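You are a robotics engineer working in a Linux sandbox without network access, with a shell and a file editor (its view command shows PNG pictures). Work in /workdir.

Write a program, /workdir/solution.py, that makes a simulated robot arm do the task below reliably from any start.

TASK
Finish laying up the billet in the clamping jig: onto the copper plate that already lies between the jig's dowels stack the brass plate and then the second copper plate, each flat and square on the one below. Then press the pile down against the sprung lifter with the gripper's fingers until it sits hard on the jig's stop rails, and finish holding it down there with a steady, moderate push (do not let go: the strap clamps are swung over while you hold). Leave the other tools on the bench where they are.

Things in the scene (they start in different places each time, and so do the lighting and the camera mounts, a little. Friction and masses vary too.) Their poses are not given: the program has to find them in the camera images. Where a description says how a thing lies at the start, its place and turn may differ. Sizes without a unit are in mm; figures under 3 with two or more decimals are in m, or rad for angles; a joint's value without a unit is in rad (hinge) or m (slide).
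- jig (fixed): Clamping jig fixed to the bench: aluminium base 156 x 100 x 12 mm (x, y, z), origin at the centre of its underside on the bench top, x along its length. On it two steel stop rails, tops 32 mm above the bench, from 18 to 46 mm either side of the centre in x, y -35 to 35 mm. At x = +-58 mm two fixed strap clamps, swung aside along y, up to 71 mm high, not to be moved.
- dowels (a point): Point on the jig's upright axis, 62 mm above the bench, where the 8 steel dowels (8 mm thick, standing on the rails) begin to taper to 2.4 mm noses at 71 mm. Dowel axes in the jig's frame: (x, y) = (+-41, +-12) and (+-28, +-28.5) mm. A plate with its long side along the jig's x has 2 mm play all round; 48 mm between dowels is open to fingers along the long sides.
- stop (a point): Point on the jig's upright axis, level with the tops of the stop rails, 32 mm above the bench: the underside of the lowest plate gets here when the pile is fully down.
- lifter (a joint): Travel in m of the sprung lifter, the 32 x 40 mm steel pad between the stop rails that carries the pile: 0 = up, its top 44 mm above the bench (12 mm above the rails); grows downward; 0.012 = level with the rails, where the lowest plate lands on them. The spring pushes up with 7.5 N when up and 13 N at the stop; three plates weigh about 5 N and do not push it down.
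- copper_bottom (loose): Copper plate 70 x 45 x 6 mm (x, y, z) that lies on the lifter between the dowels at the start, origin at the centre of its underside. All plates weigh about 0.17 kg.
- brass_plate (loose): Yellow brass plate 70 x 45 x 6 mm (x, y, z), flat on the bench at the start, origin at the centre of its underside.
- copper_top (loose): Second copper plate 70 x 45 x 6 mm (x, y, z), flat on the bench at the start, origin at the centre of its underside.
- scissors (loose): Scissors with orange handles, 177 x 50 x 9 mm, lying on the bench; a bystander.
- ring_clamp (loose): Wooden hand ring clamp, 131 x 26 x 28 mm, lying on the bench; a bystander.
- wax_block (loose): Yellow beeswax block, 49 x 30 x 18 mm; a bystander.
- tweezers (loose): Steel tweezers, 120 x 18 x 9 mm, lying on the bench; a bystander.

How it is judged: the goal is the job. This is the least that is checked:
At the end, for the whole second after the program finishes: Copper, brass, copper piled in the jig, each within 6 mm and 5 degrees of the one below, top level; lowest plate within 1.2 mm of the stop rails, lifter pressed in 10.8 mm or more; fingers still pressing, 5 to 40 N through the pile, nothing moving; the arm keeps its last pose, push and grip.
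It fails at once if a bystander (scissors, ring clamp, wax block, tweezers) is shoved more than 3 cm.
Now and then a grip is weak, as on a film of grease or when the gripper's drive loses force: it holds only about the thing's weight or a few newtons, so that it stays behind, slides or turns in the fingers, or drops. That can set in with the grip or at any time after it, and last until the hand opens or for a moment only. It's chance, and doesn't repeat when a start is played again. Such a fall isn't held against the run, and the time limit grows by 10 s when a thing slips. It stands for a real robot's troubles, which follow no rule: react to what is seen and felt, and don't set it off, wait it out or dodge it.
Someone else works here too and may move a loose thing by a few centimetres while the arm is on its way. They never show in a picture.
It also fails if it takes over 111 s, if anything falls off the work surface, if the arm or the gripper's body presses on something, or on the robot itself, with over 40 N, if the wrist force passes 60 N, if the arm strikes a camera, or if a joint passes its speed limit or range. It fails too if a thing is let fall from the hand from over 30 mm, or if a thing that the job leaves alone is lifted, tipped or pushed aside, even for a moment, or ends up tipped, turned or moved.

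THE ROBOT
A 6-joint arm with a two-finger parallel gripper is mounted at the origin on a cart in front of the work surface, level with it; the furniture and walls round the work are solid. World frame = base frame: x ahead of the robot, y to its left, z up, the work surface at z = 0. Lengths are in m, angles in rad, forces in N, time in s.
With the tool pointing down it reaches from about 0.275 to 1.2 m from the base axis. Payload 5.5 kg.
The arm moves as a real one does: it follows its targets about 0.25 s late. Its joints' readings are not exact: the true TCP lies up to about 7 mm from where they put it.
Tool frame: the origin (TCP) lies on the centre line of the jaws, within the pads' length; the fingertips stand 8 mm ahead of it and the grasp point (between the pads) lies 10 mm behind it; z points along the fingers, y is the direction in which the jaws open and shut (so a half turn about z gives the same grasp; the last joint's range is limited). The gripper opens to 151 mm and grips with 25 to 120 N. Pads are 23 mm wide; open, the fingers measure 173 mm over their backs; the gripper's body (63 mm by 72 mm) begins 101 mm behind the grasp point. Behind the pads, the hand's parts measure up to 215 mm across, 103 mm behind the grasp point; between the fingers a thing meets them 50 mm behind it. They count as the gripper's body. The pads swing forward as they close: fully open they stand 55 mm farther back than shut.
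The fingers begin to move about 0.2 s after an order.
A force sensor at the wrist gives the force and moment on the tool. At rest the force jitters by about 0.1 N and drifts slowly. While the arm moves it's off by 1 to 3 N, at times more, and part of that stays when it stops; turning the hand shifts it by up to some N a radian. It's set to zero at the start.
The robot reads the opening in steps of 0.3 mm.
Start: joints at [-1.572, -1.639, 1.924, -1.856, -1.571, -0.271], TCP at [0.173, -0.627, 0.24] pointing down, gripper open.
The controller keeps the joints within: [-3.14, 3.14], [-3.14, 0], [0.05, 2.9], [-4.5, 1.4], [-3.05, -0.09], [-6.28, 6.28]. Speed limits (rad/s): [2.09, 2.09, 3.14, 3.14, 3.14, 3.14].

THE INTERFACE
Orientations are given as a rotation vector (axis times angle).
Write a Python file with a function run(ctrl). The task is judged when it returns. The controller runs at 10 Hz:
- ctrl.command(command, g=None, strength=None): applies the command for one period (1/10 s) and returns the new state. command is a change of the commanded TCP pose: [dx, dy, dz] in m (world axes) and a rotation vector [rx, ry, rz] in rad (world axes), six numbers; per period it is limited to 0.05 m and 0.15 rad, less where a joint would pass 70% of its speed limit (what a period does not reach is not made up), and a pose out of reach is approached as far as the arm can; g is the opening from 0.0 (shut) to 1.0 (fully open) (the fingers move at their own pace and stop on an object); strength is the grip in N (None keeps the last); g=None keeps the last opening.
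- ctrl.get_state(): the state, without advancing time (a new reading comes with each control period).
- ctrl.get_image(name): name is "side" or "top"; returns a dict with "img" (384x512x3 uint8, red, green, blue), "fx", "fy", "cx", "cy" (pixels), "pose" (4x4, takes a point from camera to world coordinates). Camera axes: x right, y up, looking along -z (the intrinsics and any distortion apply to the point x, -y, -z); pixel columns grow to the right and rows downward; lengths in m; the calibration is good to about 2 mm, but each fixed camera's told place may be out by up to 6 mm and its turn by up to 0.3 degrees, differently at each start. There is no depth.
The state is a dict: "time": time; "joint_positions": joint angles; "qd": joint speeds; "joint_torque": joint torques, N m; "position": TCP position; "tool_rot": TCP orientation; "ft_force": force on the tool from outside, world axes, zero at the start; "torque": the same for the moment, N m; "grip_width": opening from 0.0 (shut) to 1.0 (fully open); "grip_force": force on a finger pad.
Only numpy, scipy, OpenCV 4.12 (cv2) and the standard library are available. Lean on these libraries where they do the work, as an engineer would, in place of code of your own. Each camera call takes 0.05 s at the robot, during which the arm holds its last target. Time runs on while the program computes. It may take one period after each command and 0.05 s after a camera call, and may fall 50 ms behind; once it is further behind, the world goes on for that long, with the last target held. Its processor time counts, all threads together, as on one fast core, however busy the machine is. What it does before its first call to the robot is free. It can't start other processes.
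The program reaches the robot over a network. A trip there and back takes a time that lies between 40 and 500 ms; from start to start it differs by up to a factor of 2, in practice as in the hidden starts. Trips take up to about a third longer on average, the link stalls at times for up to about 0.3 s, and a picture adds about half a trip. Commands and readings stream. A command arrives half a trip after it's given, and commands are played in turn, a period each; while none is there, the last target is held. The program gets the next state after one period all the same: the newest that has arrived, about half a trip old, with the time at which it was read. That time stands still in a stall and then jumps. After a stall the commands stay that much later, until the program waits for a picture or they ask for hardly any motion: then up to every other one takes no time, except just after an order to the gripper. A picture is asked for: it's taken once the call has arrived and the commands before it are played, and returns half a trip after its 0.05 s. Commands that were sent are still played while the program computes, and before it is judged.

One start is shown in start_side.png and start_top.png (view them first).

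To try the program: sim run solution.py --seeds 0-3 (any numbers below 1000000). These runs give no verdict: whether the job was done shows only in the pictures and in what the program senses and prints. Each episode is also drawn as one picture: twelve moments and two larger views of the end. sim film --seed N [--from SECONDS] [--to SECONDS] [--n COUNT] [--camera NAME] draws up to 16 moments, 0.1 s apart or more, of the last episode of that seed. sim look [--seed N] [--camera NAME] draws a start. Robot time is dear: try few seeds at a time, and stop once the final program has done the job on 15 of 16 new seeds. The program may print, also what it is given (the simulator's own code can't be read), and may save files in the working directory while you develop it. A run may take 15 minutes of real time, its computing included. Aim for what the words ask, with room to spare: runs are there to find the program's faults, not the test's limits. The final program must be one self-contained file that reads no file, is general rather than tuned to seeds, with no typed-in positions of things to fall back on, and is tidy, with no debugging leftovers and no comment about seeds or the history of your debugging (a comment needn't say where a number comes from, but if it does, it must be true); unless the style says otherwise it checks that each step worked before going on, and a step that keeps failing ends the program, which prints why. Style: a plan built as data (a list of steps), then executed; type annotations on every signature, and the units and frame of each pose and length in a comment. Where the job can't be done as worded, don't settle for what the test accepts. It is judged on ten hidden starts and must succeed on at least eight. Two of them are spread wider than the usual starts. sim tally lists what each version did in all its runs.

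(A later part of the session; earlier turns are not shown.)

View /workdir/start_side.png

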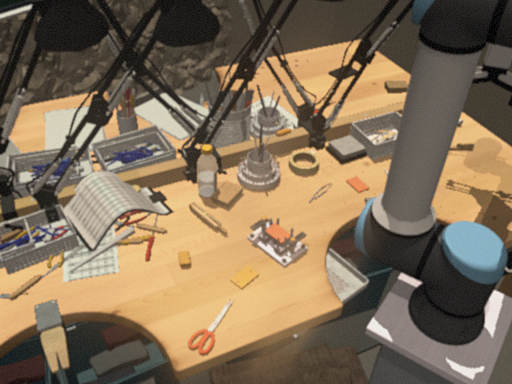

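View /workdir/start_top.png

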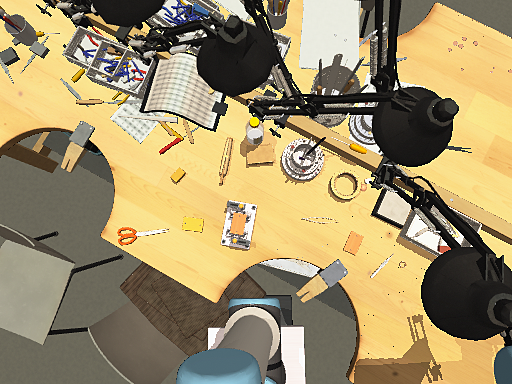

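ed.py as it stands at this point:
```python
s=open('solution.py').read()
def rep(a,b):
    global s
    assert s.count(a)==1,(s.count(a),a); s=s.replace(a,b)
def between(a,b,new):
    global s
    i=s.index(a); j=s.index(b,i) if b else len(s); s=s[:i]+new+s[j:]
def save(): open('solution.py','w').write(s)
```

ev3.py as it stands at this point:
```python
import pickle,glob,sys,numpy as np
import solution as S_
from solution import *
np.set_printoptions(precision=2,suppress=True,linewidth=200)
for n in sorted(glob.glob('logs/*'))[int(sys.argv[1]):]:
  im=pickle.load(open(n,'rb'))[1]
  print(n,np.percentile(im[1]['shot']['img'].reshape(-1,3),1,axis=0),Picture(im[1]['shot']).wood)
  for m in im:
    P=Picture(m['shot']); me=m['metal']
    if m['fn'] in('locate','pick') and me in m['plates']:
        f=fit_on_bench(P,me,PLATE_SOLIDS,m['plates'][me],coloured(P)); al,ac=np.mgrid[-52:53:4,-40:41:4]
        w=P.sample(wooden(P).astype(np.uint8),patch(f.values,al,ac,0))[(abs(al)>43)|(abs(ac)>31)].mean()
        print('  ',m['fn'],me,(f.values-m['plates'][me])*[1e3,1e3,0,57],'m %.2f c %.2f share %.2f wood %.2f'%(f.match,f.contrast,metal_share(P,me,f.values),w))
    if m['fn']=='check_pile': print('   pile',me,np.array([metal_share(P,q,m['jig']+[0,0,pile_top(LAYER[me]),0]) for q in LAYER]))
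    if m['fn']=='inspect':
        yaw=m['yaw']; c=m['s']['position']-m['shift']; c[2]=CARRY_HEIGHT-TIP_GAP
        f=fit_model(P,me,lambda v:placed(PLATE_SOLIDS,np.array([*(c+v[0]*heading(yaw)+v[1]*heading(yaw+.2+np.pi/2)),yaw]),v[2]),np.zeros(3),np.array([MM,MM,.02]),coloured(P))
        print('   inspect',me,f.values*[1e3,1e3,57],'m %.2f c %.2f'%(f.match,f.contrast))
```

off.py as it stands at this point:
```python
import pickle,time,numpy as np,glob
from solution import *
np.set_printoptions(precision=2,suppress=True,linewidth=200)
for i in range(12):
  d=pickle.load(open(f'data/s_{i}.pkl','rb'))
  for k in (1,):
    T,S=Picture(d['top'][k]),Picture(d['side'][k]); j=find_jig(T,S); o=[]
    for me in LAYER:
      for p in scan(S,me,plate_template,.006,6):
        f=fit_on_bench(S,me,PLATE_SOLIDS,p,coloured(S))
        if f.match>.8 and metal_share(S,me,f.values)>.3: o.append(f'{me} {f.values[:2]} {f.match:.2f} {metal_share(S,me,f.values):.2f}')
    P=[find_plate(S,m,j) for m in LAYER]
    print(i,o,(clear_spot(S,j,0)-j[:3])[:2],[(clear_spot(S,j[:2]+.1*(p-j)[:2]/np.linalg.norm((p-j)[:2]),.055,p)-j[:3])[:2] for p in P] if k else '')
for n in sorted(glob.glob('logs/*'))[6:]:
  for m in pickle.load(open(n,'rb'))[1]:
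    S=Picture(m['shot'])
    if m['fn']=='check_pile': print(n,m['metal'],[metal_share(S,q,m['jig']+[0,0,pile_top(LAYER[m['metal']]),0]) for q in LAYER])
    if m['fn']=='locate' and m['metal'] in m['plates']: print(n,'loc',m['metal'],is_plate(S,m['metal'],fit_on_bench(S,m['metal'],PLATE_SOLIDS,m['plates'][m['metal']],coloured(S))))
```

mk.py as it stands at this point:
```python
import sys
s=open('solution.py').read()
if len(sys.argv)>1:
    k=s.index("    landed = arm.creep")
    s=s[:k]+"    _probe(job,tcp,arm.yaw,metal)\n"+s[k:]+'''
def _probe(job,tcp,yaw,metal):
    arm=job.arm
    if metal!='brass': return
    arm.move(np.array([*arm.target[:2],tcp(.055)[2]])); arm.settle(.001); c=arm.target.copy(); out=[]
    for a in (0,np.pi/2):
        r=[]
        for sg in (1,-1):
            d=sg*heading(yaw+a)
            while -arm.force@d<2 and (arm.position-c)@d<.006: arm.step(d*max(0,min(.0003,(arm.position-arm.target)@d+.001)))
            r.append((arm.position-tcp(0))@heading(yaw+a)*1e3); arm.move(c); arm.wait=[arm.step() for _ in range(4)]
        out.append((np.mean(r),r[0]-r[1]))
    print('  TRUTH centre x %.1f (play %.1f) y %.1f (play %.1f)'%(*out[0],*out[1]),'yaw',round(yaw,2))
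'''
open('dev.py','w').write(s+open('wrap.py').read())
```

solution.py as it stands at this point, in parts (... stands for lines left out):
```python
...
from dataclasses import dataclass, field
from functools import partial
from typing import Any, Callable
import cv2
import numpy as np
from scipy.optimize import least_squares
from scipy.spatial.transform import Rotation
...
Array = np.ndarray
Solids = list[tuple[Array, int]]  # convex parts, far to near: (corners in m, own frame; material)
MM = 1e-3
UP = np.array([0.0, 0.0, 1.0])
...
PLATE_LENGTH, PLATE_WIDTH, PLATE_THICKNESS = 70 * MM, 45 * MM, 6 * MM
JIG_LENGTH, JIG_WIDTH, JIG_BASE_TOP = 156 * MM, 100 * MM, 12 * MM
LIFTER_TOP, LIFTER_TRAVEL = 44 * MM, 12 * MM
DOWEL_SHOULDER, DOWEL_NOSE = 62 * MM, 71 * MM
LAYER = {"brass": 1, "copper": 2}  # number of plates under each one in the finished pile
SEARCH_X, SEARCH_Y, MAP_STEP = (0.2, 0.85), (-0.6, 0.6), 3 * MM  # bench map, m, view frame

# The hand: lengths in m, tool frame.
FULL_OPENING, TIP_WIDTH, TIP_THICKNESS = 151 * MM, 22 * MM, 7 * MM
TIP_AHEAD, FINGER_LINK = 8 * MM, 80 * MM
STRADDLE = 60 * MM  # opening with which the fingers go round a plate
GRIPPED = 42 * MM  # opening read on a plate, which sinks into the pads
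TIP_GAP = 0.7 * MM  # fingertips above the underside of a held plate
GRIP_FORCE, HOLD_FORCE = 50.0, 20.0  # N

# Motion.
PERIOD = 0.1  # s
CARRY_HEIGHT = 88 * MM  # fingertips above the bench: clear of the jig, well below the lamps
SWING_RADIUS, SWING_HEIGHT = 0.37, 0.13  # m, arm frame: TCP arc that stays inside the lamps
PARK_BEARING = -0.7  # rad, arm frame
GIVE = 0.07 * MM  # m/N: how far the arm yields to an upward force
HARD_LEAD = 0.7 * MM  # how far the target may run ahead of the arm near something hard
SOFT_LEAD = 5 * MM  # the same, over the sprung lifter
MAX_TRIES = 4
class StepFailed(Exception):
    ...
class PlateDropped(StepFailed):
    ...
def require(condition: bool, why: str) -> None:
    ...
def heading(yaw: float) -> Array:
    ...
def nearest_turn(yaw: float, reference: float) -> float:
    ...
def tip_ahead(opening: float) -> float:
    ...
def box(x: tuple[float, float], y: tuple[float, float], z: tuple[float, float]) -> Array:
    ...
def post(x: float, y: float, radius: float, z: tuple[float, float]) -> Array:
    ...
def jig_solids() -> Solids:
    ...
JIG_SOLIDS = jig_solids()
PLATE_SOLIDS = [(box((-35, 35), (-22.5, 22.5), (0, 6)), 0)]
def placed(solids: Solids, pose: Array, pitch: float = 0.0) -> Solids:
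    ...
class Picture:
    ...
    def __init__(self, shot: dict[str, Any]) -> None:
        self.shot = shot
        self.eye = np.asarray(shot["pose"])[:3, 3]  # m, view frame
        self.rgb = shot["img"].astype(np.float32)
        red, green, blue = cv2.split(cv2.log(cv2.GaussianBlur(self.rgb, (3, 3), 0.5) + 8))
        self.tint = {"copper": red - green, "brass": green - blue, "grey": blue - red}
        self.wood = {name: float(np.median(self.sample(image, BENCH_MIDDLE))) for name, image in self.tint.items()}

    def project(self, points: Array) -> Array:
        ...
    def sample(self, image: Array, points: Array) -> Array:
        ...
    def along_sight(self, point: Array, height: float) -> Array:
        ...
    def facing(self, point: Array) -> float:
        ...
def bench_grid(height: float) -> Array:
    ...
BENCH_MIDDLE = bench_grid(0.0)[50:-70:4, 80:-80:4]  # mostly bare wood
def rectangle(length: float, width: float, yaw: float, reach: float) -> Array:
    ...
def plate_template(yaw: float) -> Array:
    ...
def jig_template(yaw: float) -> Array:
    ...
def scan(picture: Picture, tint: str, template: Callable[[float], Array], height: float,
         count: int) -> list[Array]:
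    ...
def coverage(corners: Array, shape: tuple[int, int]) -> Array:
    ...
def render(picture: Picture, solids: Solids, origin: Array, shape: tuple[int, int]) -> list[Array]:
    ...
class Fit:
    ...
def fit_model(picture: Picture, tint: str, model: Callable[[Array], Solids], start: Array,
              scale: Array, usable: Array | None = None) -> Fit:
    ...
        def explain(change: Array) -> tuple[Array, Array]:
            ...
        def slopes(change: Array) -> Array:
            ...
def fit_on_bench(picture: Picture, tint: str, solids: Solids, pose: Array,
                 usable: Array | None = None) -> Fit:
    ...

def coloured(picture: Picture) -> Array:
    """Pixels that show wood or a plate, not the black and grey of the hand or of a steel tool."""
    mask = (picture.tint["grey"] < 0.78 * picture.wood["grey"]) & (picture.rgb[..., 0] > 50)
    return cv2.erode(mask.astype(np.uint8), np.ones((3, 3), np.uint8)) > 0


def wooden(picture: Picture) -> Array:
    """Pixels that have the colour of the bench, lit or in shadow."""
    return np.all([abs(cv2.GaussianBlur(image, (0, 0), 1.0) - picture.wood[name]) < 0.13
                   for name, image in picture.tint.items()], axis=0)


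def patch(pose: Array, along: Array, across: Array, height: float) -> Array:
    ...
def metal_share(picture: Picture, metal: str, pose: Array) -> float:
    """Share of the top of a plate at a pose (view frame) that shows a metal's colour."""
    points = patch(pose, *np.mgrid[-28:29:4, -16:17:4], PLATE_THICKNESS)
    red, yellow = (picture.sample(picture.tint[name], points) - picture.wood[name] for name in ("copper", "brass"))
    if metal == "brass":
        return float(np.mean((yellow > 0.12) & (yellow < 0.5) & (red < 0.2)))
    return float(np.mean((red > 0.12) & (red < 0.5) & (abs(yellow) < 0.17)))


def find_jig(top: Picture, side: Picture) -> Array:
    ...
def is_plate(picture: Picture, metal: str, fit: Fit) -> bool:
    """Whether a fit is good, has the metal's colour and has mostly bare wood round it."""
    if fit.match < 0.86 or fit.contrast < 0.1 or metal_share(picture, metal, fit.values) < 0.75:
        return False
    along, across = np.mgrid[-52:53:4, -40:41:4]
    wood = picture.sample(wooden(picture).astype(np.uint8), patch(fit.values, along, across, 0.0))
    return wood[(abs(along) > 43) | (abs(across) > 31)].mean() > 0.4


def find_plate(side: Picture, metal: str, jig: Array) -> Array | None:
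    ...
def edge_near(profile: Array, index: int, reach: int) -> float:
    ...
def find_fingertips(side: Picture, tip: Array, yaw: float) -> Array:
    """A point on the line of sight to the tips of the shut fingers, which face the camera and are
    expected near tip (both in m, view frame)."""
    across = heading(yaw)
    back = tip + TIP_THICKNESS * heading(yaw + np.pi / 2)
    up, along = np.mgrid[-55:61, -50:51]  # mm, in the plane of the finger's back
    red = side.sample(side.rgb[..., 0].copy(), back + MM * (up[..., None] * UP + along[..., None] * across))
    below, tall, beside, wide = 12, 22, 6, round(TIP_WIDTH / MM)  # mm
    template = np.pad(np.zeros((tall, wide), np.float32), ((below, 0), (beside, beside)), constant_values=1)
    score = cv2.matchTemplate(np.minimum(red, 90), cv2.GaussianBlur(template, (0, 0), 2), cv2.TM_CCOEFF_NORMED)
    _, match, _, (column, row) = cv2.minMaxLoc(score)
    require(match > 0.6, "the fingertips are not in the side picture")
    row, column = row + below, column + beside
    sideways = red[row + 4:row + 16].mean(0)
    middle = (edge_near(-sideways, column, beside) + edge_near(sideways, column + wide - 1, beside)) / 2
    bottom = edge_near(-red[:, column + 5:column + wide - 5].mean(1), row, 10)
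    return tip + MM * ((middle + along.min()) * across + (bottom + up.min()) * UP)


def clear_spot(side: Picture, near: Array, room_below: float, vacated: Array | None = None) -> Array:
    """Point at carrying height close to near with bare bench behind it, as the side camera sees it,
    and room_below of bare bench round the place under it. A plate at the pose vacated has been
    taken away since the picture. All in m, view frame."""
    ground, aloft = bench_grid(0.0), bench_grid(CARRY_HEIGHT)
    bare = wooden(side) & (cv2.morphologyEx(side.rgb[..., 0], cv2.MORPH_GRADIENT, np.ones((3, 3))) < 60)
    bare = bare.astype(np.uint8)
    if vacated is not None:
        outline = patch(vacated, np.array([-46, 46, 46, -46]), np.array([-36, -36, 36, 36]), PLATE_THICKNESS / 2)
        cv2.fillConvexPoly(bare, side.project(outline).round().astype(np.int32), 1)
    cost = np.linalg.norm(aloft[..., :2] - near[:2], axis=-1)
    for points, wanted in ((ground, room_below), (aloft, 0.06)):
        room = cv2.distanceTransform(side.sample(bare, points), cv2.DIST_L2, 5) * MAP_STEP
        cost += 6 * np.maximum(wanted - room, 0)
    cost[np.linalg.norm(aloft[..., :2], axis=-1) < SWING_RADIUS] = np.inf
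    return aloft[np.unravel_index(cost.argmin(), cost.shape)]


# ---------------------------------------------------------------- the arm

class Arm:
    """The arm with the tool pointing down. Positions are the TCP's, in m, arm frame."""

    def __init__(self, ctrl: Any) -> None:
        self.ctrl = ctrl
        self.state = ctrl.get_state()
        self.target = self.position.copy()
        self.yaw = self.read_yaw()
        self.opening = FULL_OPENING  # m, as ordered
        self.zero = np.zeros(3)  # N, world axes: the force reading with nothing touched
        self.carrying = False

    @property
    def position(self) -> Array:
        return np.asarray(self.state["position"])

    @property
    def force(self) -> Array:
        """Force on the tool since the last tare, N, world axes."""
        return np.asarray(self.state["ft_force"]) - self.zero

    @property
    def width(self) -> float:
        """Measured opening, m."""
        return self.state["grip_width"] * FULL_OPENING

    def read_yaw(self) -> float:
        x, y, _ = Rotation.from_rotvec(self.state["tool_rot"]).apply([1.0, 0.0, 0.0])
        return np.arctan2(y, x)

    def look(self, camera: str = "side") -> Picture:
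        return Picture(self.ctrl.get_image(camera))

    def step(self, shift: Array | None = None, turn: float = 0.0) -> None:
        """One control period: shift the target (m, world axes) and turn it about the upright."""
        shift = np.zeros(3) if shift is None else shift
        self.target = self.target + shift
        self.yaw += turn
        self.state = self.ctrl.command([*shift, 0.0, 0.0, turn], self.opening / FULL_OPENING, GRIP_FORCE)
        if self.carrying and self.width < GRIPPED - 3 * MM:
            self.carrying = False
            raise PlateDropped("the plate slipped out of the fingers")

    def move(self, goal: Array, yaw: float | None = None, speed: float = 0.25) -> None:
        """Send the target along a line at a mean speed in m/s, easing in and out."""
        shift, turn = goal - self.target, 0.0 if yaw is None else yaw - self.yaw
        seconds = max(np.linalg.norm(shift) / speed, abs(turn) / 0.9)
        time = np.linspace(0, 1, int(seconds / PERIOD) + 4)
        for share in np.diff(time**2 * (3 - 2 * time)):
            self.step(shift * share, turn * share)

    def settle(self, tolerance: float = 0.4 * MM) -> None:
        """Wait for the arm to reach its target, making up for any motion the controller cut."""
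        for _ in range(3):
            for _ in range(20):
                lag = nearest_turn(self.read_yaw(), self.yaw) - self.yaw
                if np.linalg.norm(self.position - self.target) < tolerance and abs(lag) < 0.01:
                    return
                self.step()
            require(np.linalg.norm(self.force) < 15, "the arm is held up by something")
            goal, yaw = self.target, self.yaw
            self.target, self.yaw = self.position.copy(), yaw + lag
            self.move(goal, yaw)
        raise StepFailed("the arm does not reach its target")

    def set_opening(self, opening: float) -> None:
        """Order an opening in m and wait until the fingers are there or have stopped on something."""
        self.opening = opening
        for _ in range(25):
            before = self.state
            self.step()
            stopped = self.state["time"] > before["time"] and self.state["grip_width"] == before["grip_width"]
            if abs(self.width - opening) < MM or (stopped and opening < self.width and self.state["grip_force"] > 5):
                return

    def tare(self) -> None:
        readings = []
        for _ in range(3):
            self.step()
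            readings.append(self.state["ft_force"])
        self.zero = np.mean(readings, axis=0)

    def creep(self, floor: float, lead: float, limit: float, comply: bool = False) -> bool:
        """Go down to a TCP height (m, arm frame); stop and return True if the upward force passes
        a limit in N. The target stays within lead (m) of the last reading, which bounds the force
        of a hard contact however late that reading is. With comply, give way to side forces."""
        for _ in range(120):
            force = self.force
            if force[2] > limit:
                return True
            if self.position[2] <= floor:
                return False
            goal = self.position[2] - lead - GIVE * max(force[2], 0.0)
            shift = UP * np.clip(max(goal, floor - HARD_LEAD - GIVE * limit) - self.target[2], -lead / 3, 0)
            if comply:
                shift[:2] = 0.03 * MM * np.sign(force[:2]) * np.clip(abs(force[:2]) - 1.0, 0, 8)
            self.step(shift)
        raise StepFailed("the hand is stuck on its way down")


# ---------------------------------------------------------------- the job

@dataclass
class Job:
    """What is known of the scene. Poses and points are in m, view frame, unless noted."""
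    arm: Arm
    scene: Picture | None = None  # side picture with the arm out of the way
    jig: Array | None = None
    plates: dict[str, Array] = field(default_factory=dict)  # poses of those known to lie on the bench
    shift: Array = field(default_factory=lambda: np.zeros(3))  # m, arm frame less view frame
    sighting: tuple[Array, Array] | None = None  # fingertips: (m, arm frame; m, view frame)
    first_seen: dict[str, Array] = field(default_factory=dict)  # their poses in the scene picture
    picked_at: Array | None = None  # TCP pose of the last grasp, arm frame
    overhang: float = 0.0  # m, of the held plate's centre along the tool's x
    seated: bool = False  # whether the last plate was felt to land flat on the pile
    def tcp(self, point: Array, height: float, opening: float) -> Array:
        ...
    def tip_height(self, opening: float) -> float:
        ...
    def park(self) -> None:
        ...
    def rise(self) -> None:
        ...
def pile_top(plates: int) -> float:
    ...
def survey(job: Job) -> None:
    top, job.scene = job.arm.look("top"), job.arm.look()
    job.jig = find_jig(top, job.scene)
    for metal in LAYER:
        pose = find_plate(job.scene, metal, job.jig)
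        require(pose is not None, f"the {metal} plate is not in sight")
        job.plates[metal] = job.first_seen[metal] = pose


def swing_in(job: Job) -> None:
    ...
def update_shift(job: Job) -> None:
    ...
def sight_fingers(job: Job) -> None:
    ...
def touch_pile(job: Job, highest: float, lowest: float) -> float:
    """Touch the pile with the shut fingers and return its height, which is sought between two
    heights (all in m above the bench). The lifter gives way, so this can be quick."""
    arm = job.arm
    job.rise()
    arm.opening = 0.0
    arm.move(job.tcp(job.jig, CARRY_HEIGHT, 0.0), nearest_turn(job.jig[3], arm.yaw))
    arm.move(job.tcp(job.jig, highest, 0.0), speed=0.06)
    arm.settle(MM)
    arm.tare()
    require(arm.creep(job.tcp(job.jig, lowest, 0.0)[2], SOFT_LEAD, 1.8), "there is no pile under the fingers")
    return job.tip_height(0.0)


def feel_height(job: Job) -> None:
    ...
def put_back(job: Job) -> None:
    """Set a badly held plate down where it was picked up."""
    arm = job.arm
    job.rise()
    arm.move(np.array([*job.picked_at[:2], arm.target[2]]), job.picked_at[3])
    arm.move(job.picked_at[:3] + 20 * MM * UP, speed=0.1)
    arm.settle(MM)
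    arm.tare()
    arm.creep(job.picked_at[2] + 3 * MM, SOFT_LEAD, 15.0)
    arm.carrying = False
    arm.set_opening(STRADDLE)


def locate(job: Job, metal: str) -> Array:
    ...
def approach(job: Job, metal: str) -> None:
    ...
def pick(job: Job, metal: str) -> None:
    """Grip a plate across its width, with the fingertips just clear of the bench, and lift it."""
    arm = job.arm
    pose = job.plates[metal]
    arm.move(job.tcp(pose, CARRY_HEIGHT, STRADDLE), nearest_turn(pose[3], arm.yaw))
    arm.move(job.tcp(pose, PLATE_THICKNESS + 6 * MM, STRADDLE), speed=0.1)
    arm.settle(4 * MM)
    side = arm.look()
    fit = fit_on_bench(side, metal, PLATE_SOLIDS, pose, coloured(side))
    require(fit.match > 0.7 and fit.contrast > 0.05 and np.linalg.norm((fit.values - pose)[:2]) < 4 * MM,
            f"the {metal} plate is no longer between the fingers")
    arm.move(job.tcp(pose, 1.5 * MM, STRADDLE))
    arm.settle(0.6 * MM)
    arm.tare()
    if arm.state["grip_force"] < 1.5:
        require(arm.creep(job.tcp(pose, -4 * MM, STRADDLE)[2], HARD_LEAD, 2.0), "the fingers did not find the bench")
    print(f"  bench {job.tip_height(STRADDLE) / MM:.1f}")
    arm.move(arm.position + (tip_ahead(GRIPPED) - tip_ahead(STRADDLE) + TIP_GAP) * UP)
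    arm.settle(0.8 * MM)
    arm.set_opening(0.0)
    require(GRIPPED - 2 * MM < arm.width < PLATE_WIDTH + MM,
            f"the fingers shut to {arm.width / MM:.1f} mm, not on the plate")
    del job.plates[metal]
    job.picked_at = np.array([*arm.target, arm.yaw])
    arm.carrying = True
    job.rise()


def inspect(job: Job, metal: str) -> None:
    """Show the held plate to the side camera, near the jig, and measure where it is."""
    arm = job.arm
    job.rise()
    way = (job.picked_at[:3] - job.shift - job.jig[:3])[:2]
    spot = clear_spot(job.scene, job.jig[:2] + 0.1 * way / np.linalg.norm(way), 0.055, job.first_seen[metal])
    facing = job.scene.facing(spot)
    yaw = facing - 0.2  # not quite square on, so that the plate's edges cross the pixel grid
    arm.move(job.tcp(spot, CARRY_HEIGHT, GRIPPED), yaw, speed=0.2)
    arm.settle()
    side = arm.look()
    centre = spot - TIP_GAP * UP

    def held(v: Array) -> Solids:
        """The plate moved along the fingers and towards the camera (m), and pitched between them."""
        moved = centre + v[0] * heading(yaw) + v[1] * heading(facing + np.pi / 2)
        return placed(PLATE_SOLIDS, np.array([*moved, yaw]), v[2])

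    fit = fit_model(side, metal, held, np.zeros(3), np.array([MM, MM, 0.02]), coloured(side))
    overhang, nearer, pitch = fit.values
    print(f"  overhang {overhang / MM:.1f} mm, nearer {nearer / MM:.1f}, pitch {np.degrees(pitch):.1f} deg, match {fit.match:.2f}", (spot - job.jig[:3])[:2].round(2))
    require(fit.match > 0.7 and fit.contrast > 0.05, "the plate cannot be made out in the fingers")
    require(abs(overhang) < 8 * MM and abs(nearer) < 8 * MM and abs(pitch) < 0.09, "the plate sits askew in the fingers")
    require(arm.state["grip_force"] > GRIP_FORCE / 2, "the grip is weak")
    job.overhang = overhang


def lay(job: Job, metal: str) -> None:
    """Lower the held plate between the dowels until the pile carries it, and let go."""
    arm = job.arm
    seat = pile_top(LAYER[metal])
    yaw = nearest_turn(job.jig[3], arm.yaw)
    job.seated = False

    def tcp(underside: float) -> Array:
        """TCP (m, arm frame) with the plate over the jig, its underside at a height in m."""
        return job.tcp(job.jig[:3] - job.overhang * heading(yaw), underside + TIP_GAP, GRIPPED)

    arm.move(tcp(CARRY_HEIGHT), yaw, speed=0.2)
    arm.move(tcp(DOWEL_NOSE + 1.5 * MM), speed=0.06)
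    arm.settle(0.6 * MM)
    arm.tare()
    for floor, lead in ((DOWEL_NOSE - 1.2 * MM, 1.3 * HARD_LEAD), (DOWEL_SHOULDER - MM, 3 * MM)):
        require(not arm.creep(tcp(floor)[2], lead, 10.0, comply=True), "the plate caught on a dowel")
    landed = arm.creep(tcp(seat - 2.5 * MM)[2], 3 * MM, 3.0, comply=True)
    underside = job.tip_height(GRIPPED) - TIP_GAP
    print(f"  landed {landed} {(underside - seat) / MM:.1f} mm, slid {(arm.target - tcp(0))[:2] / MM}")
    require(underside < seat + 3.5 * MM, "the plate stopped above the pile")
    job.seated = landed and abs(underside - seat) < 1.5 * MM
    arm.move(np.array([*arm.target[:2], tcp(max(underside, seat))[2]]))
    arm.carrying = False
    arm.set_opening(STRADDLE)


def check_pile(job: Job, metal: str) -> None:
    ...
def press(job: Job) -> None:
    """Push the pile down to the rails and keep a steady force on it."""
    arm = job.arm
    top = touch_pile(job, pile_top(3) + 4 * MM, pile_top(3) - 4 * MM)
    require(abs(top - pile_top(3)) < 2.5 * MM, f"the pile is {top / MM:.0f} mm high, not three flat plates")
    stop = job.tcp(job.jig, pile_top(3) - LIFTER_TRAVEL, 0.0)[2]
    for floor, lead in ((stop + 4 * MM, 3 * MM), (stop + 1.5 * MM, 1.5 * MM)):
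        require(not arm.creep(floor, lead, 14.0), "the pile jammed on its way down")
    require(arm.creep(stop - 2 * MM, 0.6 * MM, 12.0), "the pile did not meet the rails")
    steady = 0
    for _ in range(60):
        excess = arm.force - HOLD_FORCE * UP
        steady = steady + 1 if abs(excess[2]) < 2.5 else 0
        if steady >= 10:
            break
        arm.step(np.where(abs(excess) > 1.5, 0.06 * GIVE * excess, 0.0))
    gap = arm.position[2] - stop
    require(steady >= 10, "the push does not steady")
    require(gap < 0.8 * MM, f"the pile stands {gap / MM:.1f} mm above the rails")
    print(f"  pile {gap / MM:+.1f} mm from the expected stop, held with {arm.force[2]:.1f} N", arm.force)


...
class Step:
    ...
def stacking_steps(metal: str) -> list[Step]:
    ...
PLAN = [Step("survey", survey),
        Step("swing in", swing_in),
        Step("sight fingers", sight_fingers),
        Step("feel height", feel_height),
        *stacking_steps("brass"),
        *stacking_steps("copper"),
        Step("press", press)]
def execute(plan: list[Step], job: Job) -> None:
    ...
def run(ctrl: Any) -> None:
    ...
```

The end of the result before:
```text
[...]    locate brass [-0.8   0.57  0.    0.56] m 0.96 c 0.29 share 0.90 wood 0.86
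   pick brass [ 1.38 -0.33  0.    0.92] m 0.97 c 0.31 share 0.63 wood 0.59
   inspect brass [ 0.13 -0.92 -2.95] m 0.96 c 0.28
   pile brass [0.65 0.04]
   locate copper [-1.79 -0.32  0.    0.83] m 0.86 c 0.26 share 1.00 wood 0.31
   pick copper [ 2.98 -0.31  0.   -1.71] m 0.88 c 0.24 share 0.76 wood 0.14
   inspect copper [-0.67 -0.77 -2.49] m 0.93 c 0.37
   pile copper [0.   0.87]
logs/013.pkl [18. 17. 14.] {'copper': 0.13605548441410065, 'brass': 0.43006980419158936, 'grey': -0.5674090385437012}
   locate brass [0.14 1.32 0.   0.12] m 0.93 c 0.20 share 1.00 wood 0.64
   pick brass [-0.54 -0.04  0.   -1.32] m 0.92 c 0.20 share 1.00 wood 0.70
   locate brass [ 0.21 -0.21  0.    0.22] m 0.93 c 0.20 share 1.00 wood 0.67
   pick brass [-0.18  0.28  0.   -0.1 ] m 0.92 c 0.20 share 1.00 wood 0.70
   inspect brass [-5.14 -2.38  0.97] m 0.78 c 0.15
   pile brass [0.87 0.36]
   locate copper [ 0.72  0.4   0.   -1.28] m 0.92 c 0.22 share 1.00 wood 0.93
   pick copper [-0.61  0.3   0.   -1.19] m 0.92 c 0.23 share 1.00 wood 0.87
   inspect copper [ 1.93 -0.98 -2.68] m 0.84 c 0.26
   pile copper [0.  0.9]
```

```bash
cd /workdir; python3 - <<'E'
from ed import *
rep('''for name, image in self.tint.items()}
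''','''for name, image in self.tint.items()}
        self.red = self.rgb[..., 0] / np.median(self.sample(self.rgb, BENCH_MIDDLE)[..., 0])  # 1 on lit wood
''')
rep("(picture.rgb[..., 0] > 50)","(picture.red > 0.33)")
rep("def wooden(picture: Picture)","def wooden(picture: Picture, tolerance: float)")
rep("picture.wood[name]) < 0.13","picture.wood[name]) < tolerance")
rep("wooden(picture).astype","wooden(picture, 0.25).astype")
rep("wooden(side) & (cv2.morphologyEx(side.rgb[..., 0], cv2.MORPH_GRADIENT, np.ones((3, 3))) < 60)","wooden(side, 0.13) & (cv2.morphologyEx(side.red, cv2.MORPH_GRADIENT, np.ones((3, 3))) < 0.25)")
rep("side.sample(side.rgb[..., 0].copy(), back","side.sample(side.red, back"); rep("np.minimum(red, 90)","np.minimum(red, 0.42)")
rep("(yellow > 0.12) & (yellow < 0.5) & (red < 0.2)","(yellow > 0.12) & (yellow < 0.5) & (red < 0.3)")
rep("(red > 0.12) & (red < 0.5) & (abs(yellow) < 0.17)","(red > 0.12) & (red < 0.6) & (yellow > -0.2) & (yellow < 0.12)")
rep("fit.match < 0.86","fit.match < 0.8"); rep("fit.values) < 0.75","fit.values) < 0.6")
rep('''        require(pose is not None, f"the {metal} plate is not in sight")
        job.plates[metal] = job.first_seen[metal] = pose''','''        if pose is not None:  # one that the arm hides is looked for again later
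            job.plates[metal] = job.first_seen[metal] = pose''')
rep("job.first_seen[metal])","job.first_seen.get(metal))")
rep("TIP_GAP = 0.7 * MM  # fingertips above the underside of a held plate","TIP_GAP = 0.8 * MM  # fingertips above the bench when they grip\nHELD_BELOW = 1.4 * MM  # underside of a held plate below the fingertips\nSENSOR_BEHIND = 0.38  # the wrist sensor's distance behind the fingertips")
rep("spot - TIP_GAP * UP","spot - HELD_BELOW * UP"); rep("underside + TIP_GAP","underside + HELD_BELOW"); rep("job.tip_height(GRIPPED) - TIP_GAP","job.tip_height(GRIPPED) - HELD_BELOW")
between("    def set_opening","    def creep",'''    def release(self) -> None:
        self.carrying = False
        self.opening = STRADDLE
        for _ in range(20):
            self.step()
            if self.width > STRADDLE - 2 * MM:
                return
        raise StepFailed("the fingers do not open")

    def grip(self) -> None:
        """Shut the fingers on a plate, slowly at the end: the pads swing forward as they close."""
        for self.opening in np.linspace(PLATE_WIDTH + 2 * MM, GRIPPED - MM, 5):
            self.step()
        self.opening = 0.0
        for _ in range(10):
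            self.step()
            if self.state["grip_force"] > 0.85 * GRIP_FORCE:
                break
        require(GRIPPED - 2 * MM < self.width < PLATE_WIDTH + MM,
                f"the fingers shut to {self.width / MM:.1f} mm, not on the plate")
        self.carrying = True

    def tare(self) -> None:
        readings = []
        for _ in range(3):
            self.step()
            readings.append([self.state["ft_force"], self.state["torque"]])
        self.zero, self.zero_moment = np.mean(readings, axis=0)

    def contact_point(self) -> Array:
        """Where, level with the fingertips, an upward force acts: m from the tool's axis, world axes."""
        moment = self.state["torque"] - self.zero_moment + np.cross(SENSOR_BEHIND * UP, self.force)
        return np.cross(UP, moment) / self.force[2]

''')
rep("        self.carrying = False\n\n    @property\n    def position","        self.zero_moment = np.zeros(3)  # N m, the same for the moment\n        self.carrying = False\n\n    @property\n    def position")
import ed; ed.s=ed.s.replace("    arm.carrying = False\n    arm.set_opening(STRADDLE)\n","    arm.release()\n")
between("    arm.set_opening(0.0)","    job.rise()",'''    arm.grip()
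    del job.plates[metal]
    job.picked_at = np.array([*arm.target, arm.yaw])
''')
rep('''["grip_force"] < 1.5:''','''["grip_force"] < 1.5:  # otherwise the pads rest on the bench already''')
rep("job.jig[:3] - job.overhang * heading(yaw)","job.jig[:3] + job.nudge - job.overhang * heading(yaw)")
rep("    seated: bool","    nudge: Array = field(default_factory=lambda: np.zeros(3))  # m, world axes: aim corrected by touch\n    seated: bool")
rep('''        require(not arm.creep(tcp(floor)[2], lead, 10.0, comply=True), "the plate caught on a dowel")
''','''        if arm.creep(tcp(floor)[2], lead, 8.0, comply=True):
            job.nudge += away_from_dowel(arm.contact_point(), yaw)
            print("  contact", arm.contact_point() @ heading(yaw), arm.contact_point() @ heading(yaw + np.pi / 2), arm.force, job.tip_height(GRIPPED))
            raise StepFailed("the plate caught on a dowel")
''')
rep('''def lay(''','''def away_from_dowel(contact: Array, yaw: float) -> Array:
    """Shift that takes a plate's edge off the dowel it touches at a point (both in m, world axes)."""
    along, across = heading(yaw), heading(yaw + np.pi / 2)
    at_end = abs(contact @ along) / PLATE_LENGTH > abs(contact @ across) / PLATE_WIDTH
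    axis = along if at_end else across
    return -3.5 * MM * np.sign(contact @ axis) * axis


def lay(''')
between("    require(arm.creep(stop - 2","    gap =",'''    require(arm.creep(stop - 2 * MM, 0.45 * MM, 11.5), "the pile did not meet the rails")
    steady = 0
    for _ in range(80):
        excess = arm.force - HOLD_FORCE * UP
        off = abs(excess) > [4.0, 4.0, 2.5]
        steady = 0 if off.any() else steady + 1
        if steady >= 10:
            break
        arm.step(0.06 * GIVE * excess * off)
''')
save()
E
sed -i 's/wooden(P)/wooden(P,.25)/' ev3.py; python3 ev3.py 10; python3 off.py | head -12 | cut -c1-200
cat > mk.py <<'E'
import sys
s=open('solution.py').read()
w=open('wrap.py').read()
if len(sys.argv)>1 and sys.argv[1]=='aim':
    s=s.replace("    job.seated = False\n","    job.seated = False\n    if not hasattr(job,metal): setattr(job,metal,1); job.nudge=.0065*heading(yaw+(0 if metal=='brass' else -np.pi/2))\n")
if len(sys.argv)>1 and sys.argv[1]=='drop':
    s=s.replace("    arm.tare()\n    for floor, lead in ((DOWEL","    arm.tare()\n    if metal=='brass':\n        arm.opening=.05; arm.step(); arm.step(); arm.step(); arm.opening=0.\n    for floor, lead in ((DOWEL")
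    s=s.replace("    job.overhang = overhang\n","    job.overhang = overhang\n    if metal=='copper' and not hasattr(job,'x'): job.x=1; require(False,'injected')\n")
open('dev.py','w').write(s+w)
E
python3 mk.py aim; sim run dev.py --seeds 6,7;python3 mk.py drop; sim run dev.py --seeds 8
```

```text
logs/010.pkl [16. 15. 14.] {'copper': 0.2185964584350586, 'brass': 0.44026756286621094, 'grey': -0.6612352728843689}
   locate brass [ 0.02  0.27  0.   -0.01] m 0.95 c 0.23 share 0.99 wood 0.98
   pick brass [ 0.2   0.33  0.   -0.1 ] m 0.93 c 0.21 share 0.55 wood 0.99
   inspect brass [ 2.16 -0.35  0.77] m 0.90 c 0.18
   pile brass [0.76 0.01]
   locate copper [-0.06  0.27  0.    0.07] m 0.95 c 0.31 share 1.00 wood 0.97
   pick copper [ 0.3  -0.98  0.   -4.15] m 0.95 c 0.32 share 0.89 wood 0.90
   inspect copper [-2.39  1.4   0.4 ] m 0.98 c 0.33
   pile copper [0.  0.8]
logs/011.pkl [15. 15. 14.] {'copper': 0.2318347990512848, 'brass': 0.3976733088493347, 'grey': -0.6310566663742065}
   locate brass [0.39 1.36 0.   0.59] m 0.97 c 0.28 share 1.00 wood 1.00
   pick brass [-1.42 -1.06  0.   -3.97] m 0.96 c 0.27 share 0.88 wood 0.95
   inspect brass [ 0.62  1.18 -0.8 ] m 0.96 c 0.25
   pile brass [0.92 0.  ]
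   locate copper [-0.01  0.03  0.    0.37] m 0.98 c 0.29 share 1.00 wood 1.00
   pick copper [ 0.06  0.21  0.   -0.71] m 0.97 c 0.28 share 0.62 wood 0.94
   inspect copper [ 0.83 -1.94 -1.75] m 0.98 c 0.29
   pile copper [0.   0.93]
logs/012.pkl [7. 7. 6.] {'copper': 0.08474469184875488, 'brass': 0.4514716863632202, 'grey': -0.5437517166137695}
   locate brass [-0.8   0.57  0.    0.56] m 0.96 c 0.29 share 1.00 wood 1.00
   pick brass [ 1.43 -0.18  0.    1.1 ] m 0.97 c 0.31 share 0.79 wood 0.95
   inspect brass [ 0.07 -0.68 -2.14] m 0.96 c 0.28
   pile brass [0.89 0.03]
   locate copper [-1.75 -0.32  0.    0.77] m 0.86 c 0.26 share 1.00 wood 1.00
   pick copper [ 3.01 -0.31  0.   -1.65] m 0.88 c 0.23 share 0.76 wood 0.96
   inspect copper [-0.66 -1.09 -3.  ] m 0.94 c 0.37
   pile copper [0.   0.88]
logs/013.pkl [18. 17. 14.] {'copper': 0.13605548441410065, 'brass': 0.43006980419158936, 'grey': -0.5674090385437012}
   locate brass [0.14 1.32 0.   0.12] m 0.93 c 0.20 share 1.00 wood 1.00
   pick brass [-0.65 -0.24  0.   -1.66] m 0.93 c 0.20 share 0.99 wood 0.97
   locate brass [ 0.21 -0.21  0.    0.22] m 0.93 c 0.20 share 1.00 wood 1.00
   pick brass [-0.56  0.08  0.   -1.3 ] m 0.92 c 0.19 share 0.99 wood 0.96
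   inspect brass [-4.87 -3.32 -0.13] m 0.94 c 0.19
   pile brass [0.87 0.04]
   locate copper [ 0.72  0.4   0.   -1.28] m 0.92 c 0.22 share 1.00 wood 1.00
   pick copper [-0.6   0.31  0.   -1.17] m 0.92 c 0.23 share 1.00 wood 1.00
   inspect copper [ 1.88 -1.02 -3.03] m 0.84 c 0.26
   pile copper [0.  0.9]
0 ['brass [ 0.48 -0.23] 0.98 1.00', 'copper [0.59 0.14] 0.98 1.00', 'copper [ 0.57 -0.11] 0.99 0.99'] [-0.03 -0.05] [array([-0.11, -0.09]), array([0.02, 0.17])]
1 ['brass [0.39 0.21] 0.97 1.00', 'copper [ 0.58 -0.17] 0.93 1.00', 'copper [ 0.5  -0.12] 0.96 0.99'] [-0.02 -0.09] [array([-0.06,  0.19]), array([0.1 , 0.11])]
2 ['brass [ 0.48 -0.11] 0.99 1.00', 'copper [0.57 0.18] 0.99 1.00', 'copper [0.52 0.03] 0.99 0.98'] [ 0.05 -0.06] [array([-0.01, -0.14]), array([0.02, 0.16])]
3 ['brass [ 0.57 -0.2 ] 0.98 1.00', 'copper [0.45 0.25] 0.99 1.00', 'copper [ 0.58 -0.03] 0.99 0.99'] [-0.11 -0.07] [array([-0.07, -0.15]), array([-0.04,  0.19])]
4 ['brass [0.47 0.22] 0.97 1.00', 'copper [ 0.41 -0.22] 0.97 1.00', 'copper [ 0.54 -0.11] 0.99 0.99'] [-0.03 -0.06] [array([-0.  ,  0.19]), array([-0.1 , -0.08])]
5 ['brass [ 0.56 -0.2 ] 0.98 1.00', 'copper [0.57 0.17] 0.97 1.00', 'copper [ 0.58 -0.1 ] 0.98 1.00'] [-0.13 -0.06] [array([-0.1 , -0.12]), array([-0.01,  0.18])]
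6 ['brass [ 0.43 -0.25] 0.98 1.00', 'copper [0.42 0.23] 0.98 1.00', 'copper [ 0.6 -0. ] 0.99 0.99'] [-0.04 -0.07] [array([-0.1, -0.1]), array([-0.07,  0.19])]
7 ['brass [0.45 0.11] 0.98 1.00', 'brass [ 0.81 -0.45] 0.99 0.36', 'copper [ 0.48 -0.15] 0.99 1.00', 'copper [0.64 0.09] 0.98 1.00'] [-0.03 -0.07] [array([-0.1 , -0.11]), array([-0.08, -0.13])]
8 ['brass [ 0.47 -0.2 ] 0.98 1.00', 'brass [ 0.8  -0.47] 0.98 0.34', 'copper [0.46 0.1 ] 0.97 1.00', 'copper [ 0.59 -0.08] 0.99 0.98'] [-0.03 -0.09] [array([-0.09, -0.12]), array([-0.04,  0.19])]
9 ['brass [ 0.43 -0.16] 0.98 1.00', 'brass [ 0.79 -0.44] 0.99 0.30', 'copper [0.47 0.2 ] 0.98 1.00', 'copper [ 0.49 -0.01] 0.97 1.00'] [ 0.01 -0.07] [array([-0.01, -0.17]), array([-0.01,  0.19])]
10 ['brass [0.58 0.27] 0.97 1.00', 'brass [ 0.79 -0.45] 0.97 0.36', 'copper [ 0.41 -0.21] 0.98 1.00', 'copper [ 0.53 -0.08] 0.99 0.99'] [-0.03 -0.06] [array([0.01, 0.18]), array([-0.05, -0.15])]
11 ['brass [0.53 0.23] 0.97 1.00', 'brass [ 0.81 -0.46] 0.98 0.34', 'copper [ 0.51 -0.34] 0.99 1.00', 'copper [0.57 0.01] 0.99 0.98'] [-0.04 -0.06] [array([-0.03,  0.18]), array([-0.04, -0.14])]
seed 6: ran (78.98 s, 0.34 s of it while the program computed)
  peaks (forces smoothed over 0.04 s; joint_speed as a share of its limit): {'wrist_N': 19.84, 'joint_speed': 0.38}
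  printed:
      0.0 s  survey
      0.0 s  swing in
      4.6 s  sight fingers
      8.1 s  feel height
     13.8 s  approach brass
     16.3 s  pick brass
      bench -0.5
     24.3 s  inspect brass
      overhang 1.3 mm, nearer -0.2, pitch -1.6 deg, match 0.96 [-0.1 -0.1]
     26.2 s  lay brass
      contact 0.03591239645155739 0.006745939260566436 [-1.62456217  0.1378072   8.01033181] 0.07131195505648322
      failed: the plate caught on a dowel
     30.5 s  inspect brass
      overhang 1.5 mm, nearer -0.1, pitch -0.5 deg, match 0.96 [-0.1 -0.1]
     32.7 s  lay brass
      landed True 0.2 mm, slid [-0.01127115  0.        ]
     41.2 s  check brass
     42.1 s  approach copper
     44.3 s  pick copper
      bench -0.6
     52.1 s  inspect copper
      overhang 2.4 mm, nearer -0.5, pitch -0.9 deg, match 0.97 [-0.07  0.19]
     54.1 s  lay copper
      contact -0.003622199988171189 -0.034893821417199745 [-1.67503869  0.8139269   8.2654839 ] 0.0723577683950673
      failed: the plate caught on a dowel
     58.3 s  inspect copper
      overhang 2.3 mm, nearer -0.9, pitch -0.7 deg, match 0.97 [-0.07  0.19]
     60.8 s  lay copper
      landed True 0.1 mm, slid [0.01088917 1.823213  ]
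     68.7 s  check copper
     69.5 s  press
      pile -0.2 mm from the expected stop, held with 17.6 N [-2.92211069  0.72604103 17.63838187]
    Done: the pile is held down on the rails.
    shift [ 0.09446157 -1.90704126  4.67034672] jig [ 0.57160302  0.03280627  0.         -0.08862053]
    logs/014.pkl
seed 7: ran (103.41 s, 0.36 s of it while the program computed)
  peaks (forces smoothed over 0.04 s; joint_speed as a share of its limit): {'wrist_N': 18.93, 'joint_speed': 0.5}
  printed:
      0.0 s  survey
      0.0 s  swing in
      4.8 s  sight fingers
      9.0 s  feel height
     15.7 s  approach brass
     18.2 s  pick brass
      bench -0.8
     27.2 s  inspect brass
      overhang -1.4 mm, nearer -1.5, pitch 2.1 deg, match 0.92 [-0.1  -0.11]
     29.9 s  lay brass
      contact 0.0137805361493393 0.00915518938932888 [-1.36192686 -0.155179    8.69723785] 0.07150633750943985
      failed: the plate caught on a dowel
     34.7 s  inspect brass
      overhang -1.6 mm, nearer -1.6, pitch 2.3 deg, match 0.93 [-0.1  -0.11]
     37.0 s  lay brass
      contact 0.029451305403062903 0.0015921056688692136 [-1.5613894   0.09583846  8.02604239] 0.07160581523568199
      failed: the plate caught on a dowel
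     41.7 s  inspect brass
      overhang -1.4 mm, nearer -1.6, pitch 2.0 deg, match 0.93 [-0.1  -0.11]
     44.0 s  lay brass
      landed True 10.7 mm, slid [-0.4901981   0.96515985]
      failed: the plate stopped above the pile
     50.5 s  inspect brass
      overhang -1.5 mm, nearer -1.6, pitch 2.1 deg, match 0.93 [-0.1  -0.11]
     52.9 s  lay brass
      landed True 0.2 mm, slid [-1.00999381  1.9517605 ]
     62.4 s  check brass
     63.4 s  approach copper
     66.2 s  pick copper
      bench -0.6
     74.9 s  inspect copper
      overhang -0.8 mm, nearer 0.9, pitch 0.9 deg, match 0.91 [-0.08 -0.13]
     76.9 s  lay copper
      contact -0.003430639123671269 -0.028376213071451932 [-1.49258018  0.23888987  9.25117678] 0.07202416067783068
      failed: the plate caught on a dowel
     81.3 s  inspect copper
      overhang -0.7 mm, nearer 1.2, pitch 0.7 deg, match 0.91 [-0.08 -0.13]
     83.6 s  lay copper
      landed True 0.3 mm, slid [0.02775261 0.9863017 ]
     92.0 s  check copper
     93.0 s  press
      pile -0.2 mm from the expected stop, held with 18.6 N [-3.26115137  0.54332157 18.55939033]
    Done: the pile is held down on the rails.
    shift [ 1.49505217 -4.79641054  4.89138312] jig [ 0.61177141  0.12160892  0.         -0.18664777]
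    logs/015.pkl
seed 6 drawn, picture: /workdir/pics/film_30_6.png
seed 7 drawn, picture: /workdir/pics/film_30_7.png
2 run
seed 8: ran (89.83 s, 0.42 s of it while the program computed)
  peaks (forces smoothed over 0.04 s; joint_speed as a share of its limit): {'wrist_N': 28.68, 'joint_speed': 0.4}; upsets: ['brass_plate was moved 16 mm at 5.5 s']
  printed:
      0.0 s  survey
      0.0 s  swing in
      4.7 s  sight fingers
      8.7 s  feel height
     14.5 s  approach brass
     17.7 s  pick brass
      bench -0.4
     25.7 s  inspect brass
      overhang 0.3 mm, nearer -2.1, pitch -0.8 deg, match 0.91 [-0.09 -0.12]
     28.3 s  lay brass
      failed: the plate slipped out of the fingers
     31.9 s  check brass
     37.2 s  approach copper
     39.3 s  pick copper
      bench -0.5
     47.4 s  inspect copper
      overhang -3.8 mm, nearer 0.3, pitch 1.0 deg, match 0.89 [-0.04  0.19]
      failed: injected
     49.5 s  approach copper
     57.7 s  pick copper
      bench -0.5
     65.8 s  inspect copper
      overhang -3.8 mm, nearer 0.4, pitch 1.0 deg, match 0.89 [-0.04  0.19]
     67.8 s  lay copper
      landed True 0.2 mm, slid [1.11022302e-13 3.46944695e-15]
     75.9 s  check copper
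     76.7 s  press
      pile -0.2 mm from the expected stop, held with 17.7 N [-2.90858053  2.86731761 17.72091793]
    Done: the pile is held down on the rails.
    shift [ 3.0014576  10.1733413   4.59547523] jig [ 0.56125817 -0.03742172  0.          0.19700184]
    logs/016.pkl
seed 8 drawn, picture: /workdir/pics/film_31_8.png
1 run
```

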